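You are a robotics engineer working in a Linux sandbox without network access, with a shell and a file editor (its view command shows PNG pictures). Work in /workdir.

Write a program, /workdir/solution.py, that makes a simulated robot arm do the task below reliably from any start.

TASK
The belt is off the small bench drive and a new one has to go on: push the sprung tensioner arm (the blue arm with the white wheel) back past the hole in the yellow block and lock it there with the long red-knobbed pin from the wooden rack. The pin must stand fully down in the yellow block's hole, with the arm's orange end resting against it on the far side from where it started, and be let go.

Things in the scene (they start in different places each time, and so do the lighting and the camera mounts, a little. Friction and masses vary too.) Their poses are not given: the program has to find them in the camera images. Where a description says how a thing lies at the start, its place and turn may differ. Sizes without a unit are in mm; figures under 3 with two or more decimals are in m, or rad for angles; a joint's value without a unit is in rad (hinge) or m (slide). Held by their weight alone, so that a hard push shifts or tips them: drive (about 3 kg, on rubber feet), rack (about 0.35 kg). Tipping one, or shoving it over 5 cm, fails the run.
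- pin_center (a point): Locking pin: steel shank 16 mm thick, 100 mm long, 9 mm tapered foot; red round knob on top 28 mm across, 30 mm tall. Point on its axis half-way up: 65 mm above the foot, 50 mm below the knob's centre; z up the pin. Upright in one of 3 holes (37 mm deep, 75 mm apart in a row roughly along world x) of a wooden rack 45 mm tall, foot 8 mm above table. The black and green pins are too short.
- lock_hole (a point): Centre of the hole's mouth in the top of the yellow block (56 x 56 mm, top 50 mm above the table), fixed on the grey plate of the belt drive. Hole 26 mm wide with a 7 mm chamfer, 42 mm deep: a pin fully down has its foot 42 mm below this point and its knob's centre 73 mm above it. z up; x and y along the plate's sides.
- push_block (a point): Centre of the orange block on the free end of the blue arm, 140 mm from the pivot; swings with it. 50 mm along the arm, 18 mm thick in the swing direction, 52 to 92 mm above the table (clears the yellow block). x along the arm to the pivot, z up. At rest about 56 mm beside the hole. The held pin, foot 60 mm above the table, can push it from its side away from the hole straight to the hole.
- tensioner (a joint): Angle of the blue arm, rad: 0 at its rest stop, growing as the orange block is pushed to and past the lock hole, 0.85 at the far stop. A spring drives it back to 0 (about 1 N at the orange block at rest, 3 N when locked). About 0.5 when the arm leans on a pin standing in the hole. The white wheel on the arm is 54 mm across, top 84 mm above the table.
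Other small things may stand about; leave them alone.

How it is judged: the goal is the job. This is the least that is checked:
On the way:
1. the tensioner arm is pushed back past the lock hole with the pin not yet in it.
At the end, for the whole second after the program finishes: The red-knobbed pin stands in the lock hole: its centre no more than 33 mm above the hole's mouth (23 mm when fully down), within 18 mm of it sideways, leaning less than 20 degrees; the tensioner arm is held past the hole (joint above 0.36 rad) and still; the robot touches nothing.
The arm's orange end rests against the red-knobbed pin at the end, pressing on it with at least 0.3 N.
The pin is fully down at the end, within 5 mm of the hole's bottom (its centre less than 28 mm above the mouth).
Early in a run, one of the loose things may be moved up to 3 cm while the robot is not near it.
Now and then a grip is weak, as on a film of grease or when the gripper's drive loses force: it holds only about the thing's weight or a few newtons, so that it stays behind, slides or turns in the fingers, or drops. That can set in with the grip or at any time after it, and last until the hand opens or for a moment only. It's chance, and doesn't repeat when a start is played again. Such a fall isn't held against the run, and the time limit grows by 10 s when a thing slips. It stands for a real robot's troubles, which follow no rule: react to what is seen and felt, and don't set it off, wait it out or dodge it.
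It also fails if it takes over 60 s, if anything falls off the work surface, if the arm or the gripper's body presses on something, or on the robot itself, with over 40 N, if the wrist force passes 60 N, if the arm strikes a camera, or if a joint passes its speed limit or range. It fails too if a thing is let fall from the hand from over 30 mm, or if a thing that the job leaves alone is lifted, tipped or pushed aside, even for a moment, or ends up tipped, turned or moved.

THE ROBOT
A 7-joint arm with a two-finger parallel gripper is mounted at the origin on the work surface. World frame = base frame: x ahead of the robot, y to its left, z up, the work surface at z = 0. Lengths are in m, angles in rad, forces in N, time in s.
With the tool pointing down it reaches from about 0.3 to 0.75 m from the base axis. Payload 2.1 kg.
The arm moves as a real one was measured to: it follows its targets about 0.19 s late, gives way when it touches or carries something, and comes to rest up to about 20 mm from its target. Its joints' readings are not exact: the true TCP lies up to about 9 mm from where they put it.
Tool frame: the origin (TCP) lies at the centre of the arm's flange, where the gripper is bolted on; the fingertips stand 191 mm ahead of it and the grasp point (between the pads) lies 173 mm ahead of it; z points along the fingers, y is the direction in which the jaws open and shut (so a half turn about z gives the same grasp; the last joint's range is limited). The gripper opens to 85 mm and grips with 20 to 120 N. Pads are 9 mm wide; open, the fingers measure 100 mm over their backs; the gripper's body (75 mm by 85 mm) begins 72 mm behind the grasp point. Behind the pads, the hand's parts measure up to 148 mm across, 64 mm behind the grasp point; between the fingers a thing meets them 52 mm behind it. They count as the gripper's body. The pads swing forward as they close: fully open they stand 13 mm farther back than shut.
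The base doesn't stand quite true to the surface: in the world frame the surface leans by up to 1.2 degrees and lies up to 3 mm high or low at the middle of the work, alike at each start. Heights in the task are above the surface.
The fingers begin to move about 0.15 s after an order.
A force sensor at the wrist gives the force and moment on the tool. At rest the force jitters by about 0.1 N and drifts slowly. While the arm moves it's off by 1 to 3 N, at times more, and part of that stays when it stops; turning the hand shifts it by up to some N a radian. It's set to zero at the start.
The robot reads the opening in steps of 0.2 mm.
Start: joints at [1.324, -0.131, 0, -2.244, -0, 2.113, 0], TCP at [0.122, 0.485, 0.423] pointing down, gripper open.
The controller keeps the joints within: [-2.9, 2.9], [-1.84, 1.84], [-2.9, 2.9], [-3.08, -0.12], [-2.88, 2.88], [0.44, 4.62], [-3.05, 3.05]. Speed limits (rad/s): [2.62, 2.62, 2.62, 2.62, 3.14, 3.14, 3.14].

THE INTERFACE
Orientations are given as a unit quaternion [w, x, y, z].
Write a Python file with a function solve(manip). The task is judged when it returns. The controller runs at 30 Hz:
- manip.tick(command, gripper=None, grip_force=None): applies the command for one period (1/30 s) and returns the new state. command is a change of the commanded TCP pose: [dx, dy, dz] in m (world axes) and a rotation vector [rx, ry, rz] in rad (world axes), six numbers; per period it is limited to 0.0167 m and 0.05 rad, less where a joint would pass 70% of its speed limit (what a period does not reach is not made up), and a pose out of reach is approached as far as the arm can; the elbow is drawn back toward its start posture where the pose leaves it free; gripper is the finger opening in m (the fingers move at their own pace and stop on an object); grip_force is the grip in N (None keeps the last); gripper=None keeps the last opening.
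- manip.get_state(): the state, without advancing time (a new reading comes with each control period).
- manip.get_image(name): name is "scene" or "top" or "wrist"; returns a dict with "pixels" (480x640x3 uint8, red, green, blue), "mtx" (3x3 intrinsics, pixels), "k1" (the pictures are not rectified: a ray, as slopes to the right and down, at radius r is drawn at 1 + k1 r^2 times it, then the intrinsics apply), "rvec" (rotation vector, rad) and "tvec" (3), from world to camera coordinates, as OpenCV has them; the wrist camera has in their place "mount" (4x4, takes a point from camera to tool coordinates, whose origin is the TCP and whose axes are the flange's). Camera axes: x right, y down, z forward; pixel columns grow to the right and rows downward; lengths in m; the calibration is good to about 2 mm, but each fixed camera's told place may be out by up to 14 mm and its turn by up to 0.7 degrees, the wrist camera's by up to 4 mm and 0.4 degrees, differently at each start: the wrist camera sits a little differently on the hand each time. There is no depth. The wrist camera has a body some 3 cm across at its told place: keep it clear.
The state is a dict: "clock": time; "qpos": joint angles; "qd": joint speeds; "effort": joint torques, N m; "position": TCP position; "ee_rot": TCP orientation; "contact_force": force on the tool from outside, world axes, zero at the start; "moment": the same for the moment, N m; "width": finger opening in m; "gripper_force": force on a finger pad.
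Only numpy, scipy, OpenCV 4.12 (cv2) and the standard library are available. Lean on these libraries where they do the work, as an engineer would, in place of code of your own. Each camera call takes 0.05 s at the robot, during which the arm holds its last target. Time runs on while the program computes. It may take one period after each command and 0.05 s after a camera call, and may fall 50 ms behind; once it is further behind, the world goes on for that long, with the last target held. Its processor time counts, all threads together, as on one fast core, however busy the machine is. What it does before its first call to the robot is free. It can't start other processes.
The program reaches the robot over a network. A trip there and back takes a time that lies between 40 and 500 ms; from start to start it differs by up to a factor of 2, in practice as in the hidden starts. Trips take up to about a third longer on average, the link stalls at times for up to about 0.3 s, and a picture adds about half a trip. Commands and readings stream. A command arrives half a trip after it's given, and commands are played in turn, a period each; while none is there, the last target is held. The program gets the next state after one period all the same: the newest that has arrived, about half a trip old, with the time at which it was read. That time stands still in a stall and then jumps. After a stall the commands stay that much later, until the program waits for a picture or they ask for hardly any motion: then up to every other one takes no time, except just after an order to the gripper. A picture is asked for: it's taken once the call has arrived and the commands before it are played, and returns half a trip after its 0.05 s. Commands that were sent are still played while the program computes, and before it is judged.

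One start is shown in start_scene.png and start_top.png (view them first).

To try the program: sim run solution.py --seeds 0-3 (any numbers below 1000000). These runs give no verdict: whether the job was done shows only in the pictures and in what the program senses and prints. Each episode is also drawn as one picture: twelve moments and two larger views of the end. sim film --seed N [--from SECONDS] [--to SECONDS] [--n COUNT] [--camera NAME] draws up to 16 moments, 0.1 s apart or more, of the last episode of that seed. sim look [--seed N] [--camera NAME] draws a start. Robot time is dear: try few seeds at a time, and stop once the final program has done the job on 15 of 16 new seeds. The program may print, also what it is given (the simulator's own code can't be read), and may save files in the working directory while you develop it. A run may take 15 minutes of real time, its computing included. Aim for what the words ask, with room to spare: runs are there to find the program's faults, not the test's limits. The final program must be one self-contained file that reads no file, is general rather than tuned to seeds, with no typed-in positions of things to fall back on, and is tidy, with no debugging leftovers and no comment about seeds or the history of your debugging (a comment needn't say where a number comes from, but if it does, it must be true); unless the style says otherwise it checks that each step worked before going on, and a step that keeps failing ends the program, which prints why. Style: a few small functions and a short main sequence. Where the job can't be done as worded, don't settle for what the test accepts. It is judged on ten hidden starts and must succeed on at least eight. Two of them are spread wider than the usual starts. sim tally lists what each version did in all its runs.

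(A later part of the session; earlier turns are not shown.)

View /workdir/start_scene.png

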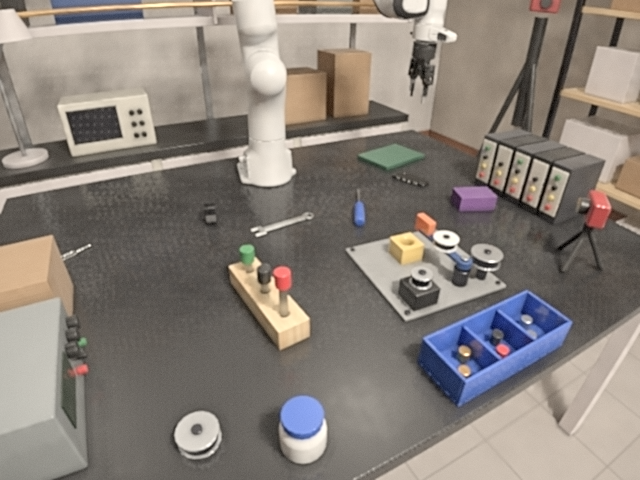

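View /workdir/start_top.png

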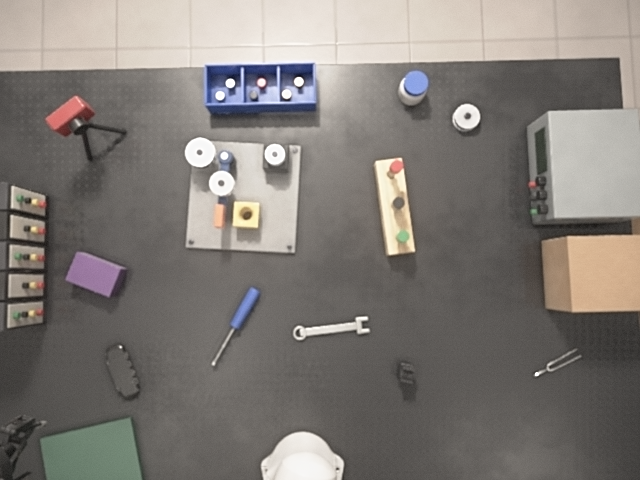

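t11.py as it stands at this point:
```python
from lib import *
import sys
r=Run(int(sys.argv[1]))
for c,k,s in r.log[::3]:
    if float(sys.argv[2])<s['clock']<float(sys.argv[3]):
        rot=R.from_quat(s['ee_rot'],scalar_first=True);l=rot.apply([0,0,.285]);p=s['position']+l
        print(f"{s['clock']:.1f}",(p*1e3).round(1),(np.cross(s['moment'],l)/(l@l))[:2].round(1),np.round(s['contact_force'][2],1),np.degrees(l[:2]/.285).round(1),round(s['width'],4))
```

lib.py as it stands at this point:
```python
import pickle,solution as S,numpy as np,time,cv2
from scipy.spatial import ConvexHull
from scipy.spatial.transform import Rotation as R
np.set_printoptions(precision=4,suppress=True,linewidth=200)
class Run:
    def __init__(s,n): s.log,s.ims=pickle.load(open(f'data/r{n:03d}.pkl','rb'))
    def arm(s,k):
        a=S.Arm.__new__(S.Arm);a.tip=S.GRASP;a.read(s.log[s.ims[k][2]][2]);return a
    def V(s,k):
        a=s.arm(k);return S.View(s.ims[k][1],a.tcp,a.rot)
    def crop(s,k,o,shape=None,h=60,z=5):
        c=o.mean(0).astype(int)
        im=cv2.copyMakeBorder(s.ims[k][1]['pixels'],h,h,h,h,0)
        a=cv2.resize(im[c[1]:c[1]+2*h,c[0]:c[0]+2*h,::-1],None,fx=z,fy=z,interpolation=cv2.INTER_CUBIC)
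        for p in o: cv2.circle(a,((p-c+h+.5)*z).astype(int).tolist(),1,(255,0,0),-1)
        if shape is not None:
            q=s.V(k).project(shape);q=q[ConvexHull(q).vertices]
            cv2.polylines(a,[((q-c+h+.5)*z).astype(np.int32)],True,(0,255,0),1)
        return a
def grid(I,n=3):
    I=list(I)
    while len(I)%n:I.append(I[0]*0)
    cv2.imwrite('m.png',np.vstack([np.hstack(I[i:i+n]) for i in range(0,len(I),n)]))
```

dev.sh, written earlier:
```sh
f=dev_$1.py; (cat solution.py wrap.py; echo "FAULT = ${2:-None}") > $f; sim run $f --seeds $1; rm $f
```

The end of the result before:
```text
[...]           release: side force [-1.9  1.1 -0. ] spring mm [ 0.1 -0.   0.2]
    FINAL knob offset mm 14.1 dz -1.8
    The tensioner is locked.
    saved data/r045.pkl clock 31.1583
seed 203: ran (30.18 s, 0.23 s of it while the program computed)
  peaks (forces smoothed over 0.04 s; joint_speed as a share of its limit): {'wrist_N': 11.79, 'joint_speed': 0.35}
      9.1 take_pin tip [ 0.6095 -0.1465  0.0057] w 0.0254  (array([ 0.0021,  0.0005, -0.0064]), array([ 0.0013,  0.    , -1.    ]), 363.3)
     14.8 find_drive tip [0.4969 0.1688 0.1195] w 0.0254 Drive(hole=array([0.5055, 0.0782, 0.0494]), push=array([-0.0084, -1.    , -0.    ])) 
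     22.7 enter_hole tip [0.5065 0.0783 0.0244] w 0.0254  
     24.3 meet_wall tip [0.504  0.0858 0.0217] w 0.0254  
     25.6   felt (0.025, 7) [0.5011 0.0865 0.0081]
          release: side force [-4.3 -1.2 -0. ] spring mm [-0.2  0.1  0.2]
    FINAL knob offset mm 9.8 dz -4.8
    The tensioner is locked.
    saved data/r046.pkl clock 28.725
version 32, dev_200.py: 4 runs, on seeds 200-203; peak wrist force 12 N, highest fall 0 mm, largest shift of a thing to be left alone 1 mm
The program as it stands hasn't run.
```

```bash
cd /workdir && wc -l solution.py; python3 t11.py 45 22.8 26.6 | awk 'NR%2'; for s in 204 205 206 207; do bash dev.sh $s > o$s 2>&1 & done; wait; cat o20[4-7] | grep -v "picture\|1 run\|printed\|find_racked\|push_arm_back\|check_locked\|press_home"; sim tally | tail -2
```

```text
710 solution.py
22.9 [564.9  24.1  29.6] [-2.8  3.2] -1.2 [-0.8  0.1] 0.0249
23.1 [565.1  24.4  26.7] [-3.2  3.2] -1.2 [-0.8  0.1] 0.0249
23.2 [565.1  24.4  26.7] [-3.4  3.2] -1.4 [-0.8  0.1] 0.0249
23.5 [565.1  24.6  26.7] [-3.2  2.5] -1.3 [-0.8  0.1] 0.0249
23.7 [565.2  24.8  26.7] [-3.1  2.4] -1.6 [-0.8  0.1] 0.0249
23.9 [565.7  26.2  26.6] [-2.6  2.3] -1.4 [-0.7  0.1] 0.0249
24.1 [565.8  27.8  25.9] [-2.4  2.4] -1.2 [-0.6  0.1] 0.0249
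24.3 [565.3  29.4  24.9] [-2.1  2.5] -0.9 [-0.6  0.2] 0.0249
24.5 [564.3  31.3  23.7] [-2.2  2.3] -1.1 [-0.6  0.2] 0.0249
24.7 [563.2  32.2  22.4] [-2.   1.5] -0.9 [-0.7  0.2] 0.0249
24.9 [562.2  32.8  21.8] [-1.9  0.8] -1.5 [-0.7  0.2] 0.0249
25.1 [561.6  33.1  21.6] [-1.1 -0.2] -1.6 [-0.5  0.2] 0.0249
25.3 [561.4  33.2  21.7] [-0.5 -0.7] -1.7 [-0.4  0.2] 0.0249
25.5 [561.   33.3  21.8] [-0.3 -1. ] -1.8 [-0.3  0.2] 0.0249
25.7 [560.3  33.2  21.9] [-0.2 -1.3] -1.7 [-0.2  0.2] 0.0249
25.9 [559.9  33.1  22. ] [-0.2 -1.5] -1.7 [-0.2  0.2] 0.0249
26.1 [559.6  33.1  22.1] [-0.1 -1.6] -1.7 [-0.2  0.2] 0.0249
26.3 [559.3  33.1  22.1] [-0.1 -1.5] -1.5 [-0.1  0.2] 0.0249
26.5 [559.   32.9  22.2] [-0.1 -0.9] -1.4 [-0.2  0.2] 0.0249
seed 204: ran (33.42 s, 0.18 s of it while the program computed)
  peaks (forces smoothed over 0.04 s; joint_speed as a share of its limit): {'wrist_N': 5.78, 'joint_speed': 0.4}
     11.4 take_pin tip [ 0.519  -0.2731  0.0033] w 0.0251  (array([-0.    ,  0.0025, -0.0013]), array([ 0.0076,  0.    , -1.    ]), 351.5)
     17.9 find_drive tip [0.5708 0.2385 0.1223] w 0.0251 Drive(hole=array([0.5674, 0.1495, 0.0508]), push=array([-0.009, -1.   , -0.   ])) 
     26.0 enter_hole tip [0.5674 0.1517 0.0255] w 0.0251  
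     27.7 meet_wall tip [0.5649 0.1598 0.0229] w 0.0251  
     29.0   felt (0.025, 7) [0.5613 0.1605 0.0069]
          release: side force [-1.   0.1 -0. ] spring mm [ 0.1  0.3 -0.1]
    FINAL knob offset mm 11.8 dz -1.0
    The tensioner is locked.
    saved data/r050.pkl clock 31.925
seed 205: ran (31.24 s, 0.19 s of it while the program computed)
  peaks (forces smoothed over 0.04 s; joint_speed as a share of its limit): {'wrist_N': 12.04, 'joint_speed': 0.39}
      9.9 take_pin tip [ 0.4735 -0.2876  0.0076] w 0.0251  (array([ 0.0012,  0.0028, -0.006 ]), array([-0.0007, -0.    , -1.    ]), 361.2)
     14.5 find_drive tip [0.541  0.1722 0.1191] w 0.0251 Drive(hole=array([0.5447, 0.0817, 0.0501]), push=array([-0.0403, -0.9992, -0.    ])) 
     22.2 enter_hole tip [0.5435 0.0836 0.0282] w 0.0251  
     25.1 meet_wall tip [0.5402 0.0927 0.0207] w 0.0251  
     26.7   felt (0.025, 7) [0.5373 0.0928 0.0112]
          release: side force [-1.8 -0.6 -0. ] spring mm [-0.2  0.2 -0.1]
    FINAL knob offset mm 10.4 dz 1.3
    The tensioner is locked.
    saved data/r048.pkl clock 29.7667
seed 206: ran (32.12 s, 0.17 s of it while the program computed)
  peaks (forces smoothed over 0.04 s; joint_speed as a share of its limit): {'wrist_N': 8.97, 'joint_speed': 0.42}
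     10.5 take_pin tip [ 0.6287 -0.207   0.007 ] w 0.0252  (array([ 0.0027,  0.0013, -0.0022]), array([ 0.0094,  0.    , -1.    ]), 358.8)
     16.7 find_drive tip [0.492  0.1914 0.1228] w 0.0252 Drive(hole=array([0.5083, 0.1004, 0.0496]), push=array([ 0.0653, -0.9979, -0.    ])) 
     24.4 enter_hole tip [0.5082 0.1016 0.0234] w 0.0252  
     26.1 meet_wall tip [0.5051 0.1091 0.0203] w 0.0252  
     27.5   felt (0.025, 7) [0.5018 0.1094 0.0064]
          release: side force [-0.9  0.4 -0. ] spring mm [ 0.1  0.2 -0.2]
    FINAL knob offset mm 11.8 dz 10.1
    The tensioner is locked.
    saved data/r051.pkl clock 30.65
seed 207: ran (30.57 s, 0.2 s of it while the program computed)
  peaks (forces smoothed over 0.04 s; joint_speed as a share of its limit): {'wrist_N': 10.95, 'joint_speed': 0.31}
      8.8 take_pin tip [ 0.4247 -0.1885  0.0047] w 0.0251  (array([-0.0002,  0.0034, -0.0006]), array([ 0.0006, -0.    , -1.    ]), 350.1)
     15.0 find_drive tip [0.478  0.1907 0.1197] w 0.0245 Drive(hole=array([0.5008, 0.0932, 0.0498]), push=array([ 0.2679, -0.9635, -0.    ])) 
     22.6 enter_hole tip [0.5    0.0944 0.0266] w 0.0245  
     24.8 meet_wall tip [0.4959 0.1019 0.0209] w 0.0245  
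     26.0   felt (0.025, 7) [0.4933 0.1018 0.013 ]
          release: side force [-2.2  0.1 -0. ] spring mm [-0.2  0.3  0.1]
    FINAL knob offset mm 13.4 dz -2.0
    The tensioner is locked.
    saved data/r049.pkl clock 29.075
version 32, dev_206.py: 8 runs, on seeds 200-207; peak wrist force 12 N, highest fall 0 mm, largest shift of a thing to be left alone 2 mm
The program as it stands hasn't run.
```

```bash
cd /workdir && for s in 208 209 210 211; do bash dev.sh $s > o$s 2>&1 & done; wait; cat o208 o209 o210 o211 | grep -v "picture\|1 run\|printed\|find_racked\|push_arm_back\|check_locked\|press_home"; sim tally | tail -2
cat > t12.py <<'E'
from lib import *
import sys
I=[]
for n in range(int(sys.argv[1]),int(sys.argv[2])):
    r=Run(n);k=len(r.ims)-1;v=r.V(k);a=r.arm(k)
    g=v.centre(S.RED,a.point*S.FLAT+.123*S.UP-.045*S.unit(a.rot.apply(S.X)*S.FLAT),.08);o=v.outline(S.RED,g,.04)
    im=r.crop(k,o,h=80,z=3);cv2.putText(im,str(n),(5,25),0,.8,(0,255,0),2);I.append(im)
grid(I,4)
E
python3 t12.py 44 56
```

View /workdir/m.png

```text
seed 208: ran (30.89 s, 0.18 s of it while the program computed)
  peaks (forces smoothed over 0.04 s; joint_speed as a share of its limit): {'wrist_N': 6.59, 'joint_speed': 0.32}
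     10.1 take_pin tip [ 0.5446 -0.1286  0.0082] w 0.0251  (array([-0.0002, -0.0004, -0.0021]), array([ 0.0092, -0.    , -1.    ]), 352.8)
     16.2 find_drive tip [0.4815 0.1949 0.123 ] w 0.0251 Drive(hole=array([0.5024, 0.1037, 0.0501]), push=array([ 0.2397, -0.9708, -0.    ])) 
     23.4 enter_hole tip [0.502  0.1041 0.0233] w 0.0251  
     25.3 meet_wall tip [0.4979 0.1133 0.0192] w 0.0251  
     26.4   felt (0.025, 7) [0.4961 0.1132 0.0088]
          release: side force [-1.4 -0.2 -0. ] spring mm [-0.1 -0.  -0.1]
    FINAL knob offset mm 13.7 dz 0.8
    The tensioner is locked.
    saved data/r052.pkl clock 29.4417
seed 209: ran (32.56 s, 0.23 s of it while the program computed)
  peaks (forces smoothed over 0.04 s; joint_speed as a share of its limit): {'wrist_N': 11.51, 'joint_speed': 0.42}
     11.1 take_pin tip [ 0.4342 -0.3224  0.005 ] w 0.0252  (array([ 0.0014,  0.0019, -0.0028]), array([ 0.0119,  0.    , -0.9999]), 356.9)
     17.8 find_drive tip [0.5168 0.2955 0.1197] w 0.0252 Drive(hole=array([0.5036, 0.2057, 0.05  ]), push=array([-0.1791, -0.9838, -0.    ])) 
     24.7 enter_hole tip [0.5021 0.206  0.0284] w 0.0251  
     26.4 meet_wall tip [0.4998 0.2161 0.0278] w 0.0251  
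     28.0   felt (0.025, 7) [0.5001 0.2168 0.0096]
          release: side force [-2.1 -3.1 -0. ] spring mm [-0.1 -0.3 -0.1]
    FINAL knob offset mm 11.5 dz 2.8
    The tensioner is locked.
    saved data/r053.pkl clock 31.0917
seed 210: ran (33.73 s, 0.19 s of it while the program computed)
  peaks (forces smoothed over 0.04 s; joint_speed as a share of its limit): {'wrist_N': 9.28, 'joint_speed': 0.48}
     10.4 take_pin tip [ 0.4868 -0.4069  0.0047] w 0.0252  (array([ 0.0018, -0.0014, -0.0061]), array([-0.0016,  0.    , -1.    ]), 362.6)
     18.6 find_drive tip [0.4669 0.2419 0.1201] w 0.0252 Drive(hole=array([0.5025, 0.1513, 0.0495]), push=array([ 0.2868, -0.958 , -0.    ])) 
     26.3 enter_hole tip [0.5035 0.1527 0.0231] w 0.0252  
     27.9 meet_wall tip [0.4992 0.1603 0.0198] w 0.0252  
     29.1   felt (0.025, 7) [0.4964 0.16   0.0085]
          release: side force [-3.2 -1.8 -0. ] spring mm [-0.2  0.1 -0. ]
    FINAL knob offset mm 13.3 dz 0.3
    The tensioner is locked.
    saved data/r055.pkl clock 32.25
seed 211: ran (35.5 s, 0.23 s of it while the program computed)
  peaks (forces smoothed over 0.04 s; joint_speed as a share of its limit): {'wrist_N': 10.04, 'joint_speed': 0.51}
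     14.6 take_pin tip [ 0.6718 -0.2548  0.0111] w 0.0248  (array([ 0.0031,  0.0019, -0.0014]), array([ 0.0067, -0.    , -1.    ]), 357.0)
     20.8 find_drive tip [0.41   0.1614 0.1303] w 0.0248 Drive(hole=array([0.4532, 0.0683, 0.0497]), push=array([ 0.3086, -0.9512, -0.    ])) 
     27.7 enter_hole tip [0.4522 0.0685 0.0239] w 0.0248  
     29.6 meet_wall tip [0.4482 0.0774 0.0187] w 0.0248  
     30.9   felt (0.025, 7) [0.446  0.077  0.0081]
          release: side force [-1.9 -0.5 -0. ] spring mm [-0.2  0.3 -0.1]
    FINAL knob offset mm 12.0 dz -1.7
    The tensioner is locked.
    saved data/r054.pkl clock 33.975
version 32, dev_210.py: 12 runs, on seeds 200-211; peak wrist force 12 N, highest fall 0 mm, largest shift of a thing to be left alone 2 mm
The program as it stands hasn't run.
```

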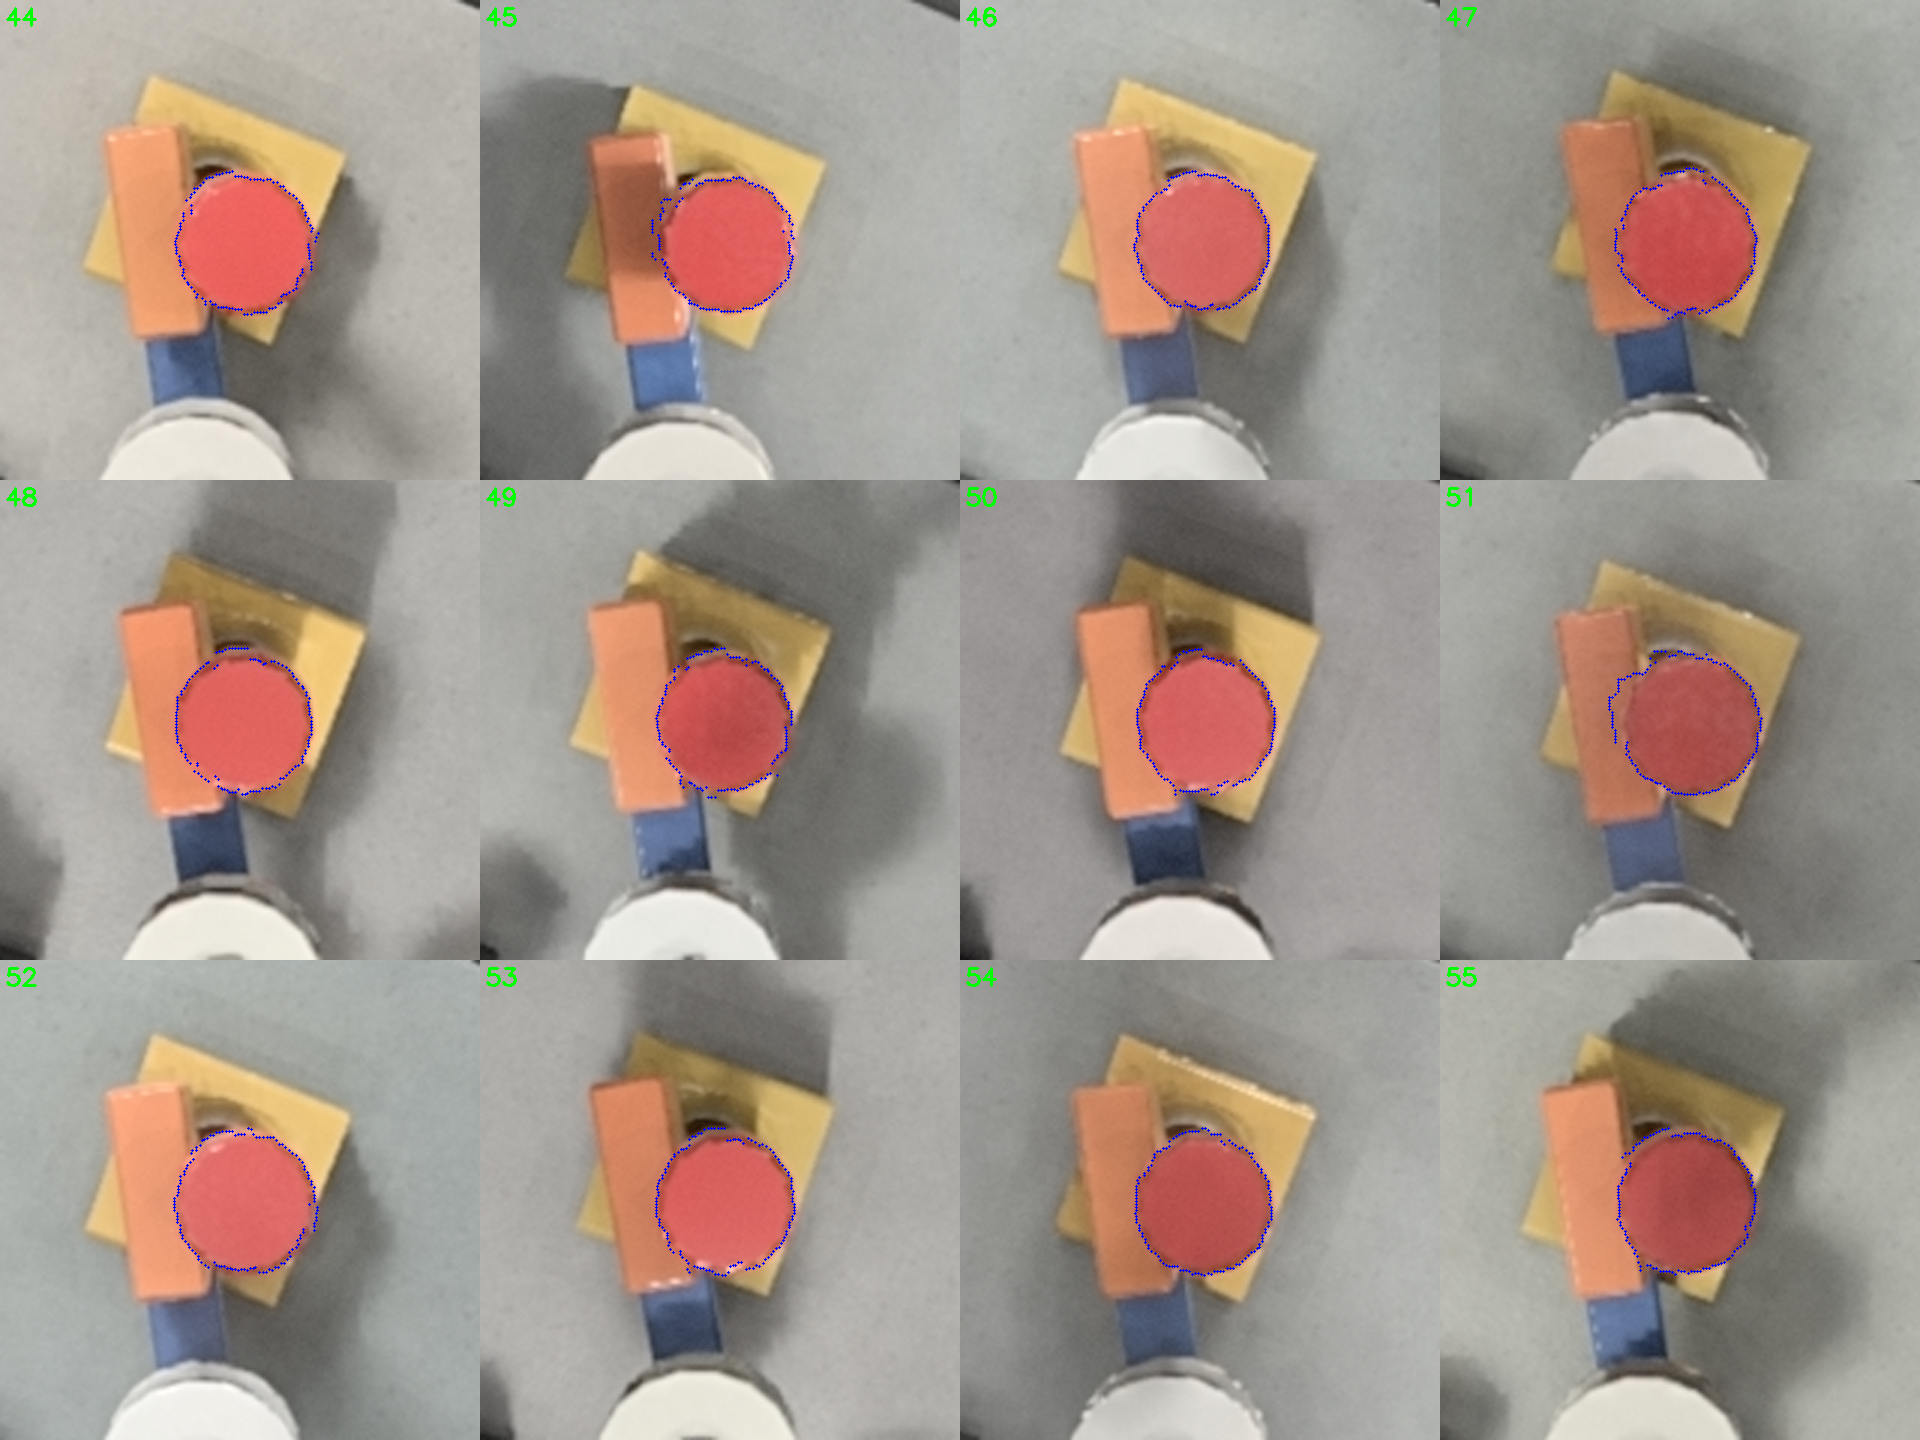

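```bash
cd /workdir && md5sum solution.py; awk 'length>120' solution.py; grep -n "#" solution.py; python3 - <<'E'
import ast,re
s=open('solution.py').read()
for n in ast.walk(ast.parse(s)):
    if isinstance(n,ast.FunctionDef) and len(re.findall(r'\b'+n.name+r'\b',s))<2: print('unused',n.name)
for c in set(re.findall(r'\b[A-Z][A-Z_]+\b',s)):
    if len(re.findall(r'\b'+c+r'\b',s))<2: print('once',c)
E
sim run solution.py --seeds 212-215; sim tally | tail -3
```

```text
2c610b55ba0d31ecd9a02c431081abe1  solution.py
18:LAG = 10                                # periods that the arm runs behind its goal
21:GRASP = 0.173 * UP + 0.002 * X          # the pads' middle in the tool frame, as the wrist camera has it
24:ATTEMPTS, LAST_START = 4, 50            # no new attempt after LAST_START seconds
27:LYING_Z = 0.018                         # the knob's centre, lying on the table or the plate
29:CARRY_Z = 0.125                         # height of the pin's foot on the way
30:PUSH_GAP = 0.014                        # foot above the yellow block while pushing
31:ENTRY = 0.026                           # the foot's depth in the hole while it seeks the wall
32:RUN_UP = 0.090                          # the push starts this far from the hole
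33:SLANT = 0.45                            # the most the hand leans to take a pin
35:Colour = namedtuple("Colour", "name low high")      # range of Lab hues, in degrees
43:Pin = namedtuple("Pin", "knob up")          # knob's centre; direction from foot to knob
44:Hold = namedtuple("Hold", "pin rim")        # pin in the tool frame; image row of the knob's rim
45:Drive = namedtuple("Drive", "hole push")    # hole's mouth; direction from orange block to hole
83:# ---------------------------------------------------------------- motion
221:# ---------------------------------------------------------------- vision
284:        if colour == RED:       # redness without the orange, raised where the knob is in shade or glare
287:        else:                   # yellowness without the orange
334:    if agreement < 0.55 and doubt > 0.001:      # a ragged outline does not tell the distance
441:# ---------------------------------------------------------------- finding and taking the pin
530:    if pin.up[2] > 0.5:     # its foot stays in the hole as the knob is drawn in, and the pads square it up
537:# ---------------------------------------------------------------- working with the held pin
632:        arm.trim = arm.trim - 0.004 * unit(arm.goal * FLAT)     # a rising hand creeps outward
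687:    doubted = False     # whether a step has already failed with the present grip
unused solve
once CHAIN_APPROX_NONE
once PI
once RETR_EXTERNAL
once BORDER_REPLICATE
once MORPH_OPEN
once INTER_LINEAR
seed 212: ran (33.72 s, 0.07 s of it while the program computed)
  peaks (forces smoothed over 0.04 s; joint_speed as a share of its limit): {'wrist_N': 8.03, 'joint_speed': 0.47}
  printed:
    The tensioner is locked.
seed 213: ran (29.99 s, 0.07 s of it while the program computed)
  peaks (forces smoothed over 0.04 s; joint_speed as a share of its limit): {'wrist_N': 6.19, 'joint_speed': 0.35}
  printed:
    The tensioner is locked.
seed 214: ran (33.08 s, 0.12 s of it while the program computed)
  peaks (forces smoothed over 0.04 s; joint_speed as a share of its limit): {'wrist_N': 9.3, 'joint_speed': 0.52}
  printed:
    The tensioner is locked.
seed 215: ran (30.72 s, 0.08 s of it while the program computed)
  peaks (forces smoothed over 0.04 s; joint_speed as a share of its limit): {'wrist_N': 8.42, 'joint_speed': 0.44}
  printed:
    The tensioner is locked.
seed 212 drawn, picture: /workdir/pics/film_61_212.png
seed 213 drawn, picture: /workdir/pics/film_61_213.png
seed 214 drawn, picture: /workdir/pics/film_61_214.png
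seed 215 drawn, picture: /workdir/pics/film_61_215.png
4 run
version 31, dev_109.py: 1 runs, on seeds 109; peak wrist force 13 N, highest fall 0 mm, largest shift of a thing to be left alone 2 mm
version 32, dev_210.py: 12 runs, on seeds 200-211; peak wrist force 12 N, highest fall 0 mm, largest shift of a thing to be left alone 2 mm
version 33, solution.py as it stands: 4 runs, on seeds 212-215; peak wrist force 9 N, highest fall 0 mm, largest shift of a thing to be left alone 1 mm
```

```bash
cd /workdir && python3 - <<'E'
import cv2,numpy as np
I=[cv2.imread(f'pics/film_61_{s}.png')[675:] for s in range(212,216)]
cv2.imwrite('m.png',np.vstack([np.hstack(I[:2]),np.hstack(I[2:])]))
E
rm -f o1 o2 o3 o[12]?? t[0-9]*.py v2.py v3.py; ls
```

View /workdir/m.png

```text
data
dev.py
dev.sh
explore.py
hs.py
lib.py
m.png
m1.png
m2.png
pics
show.py
solution.py
start_scene.png
start_top.png
t.py
v1.py
wrap.py
```

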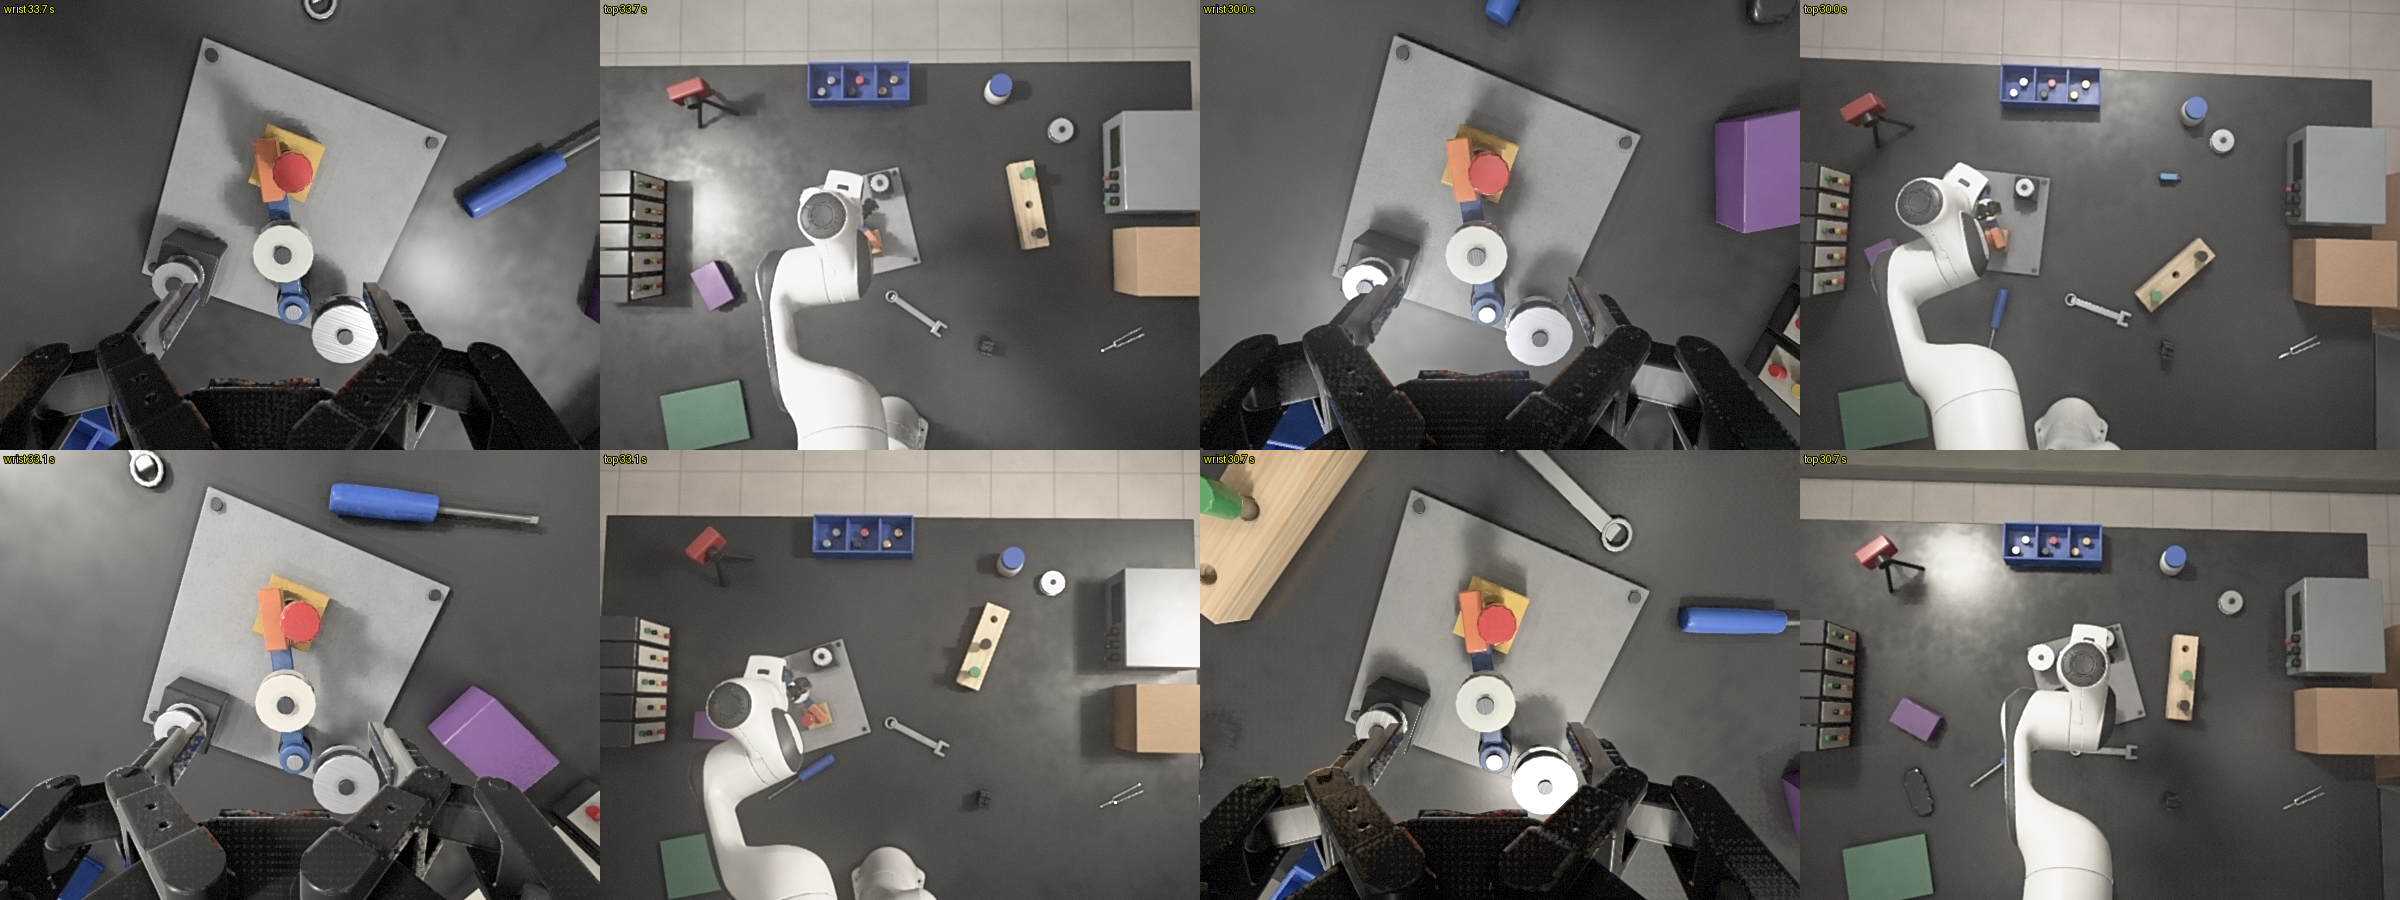

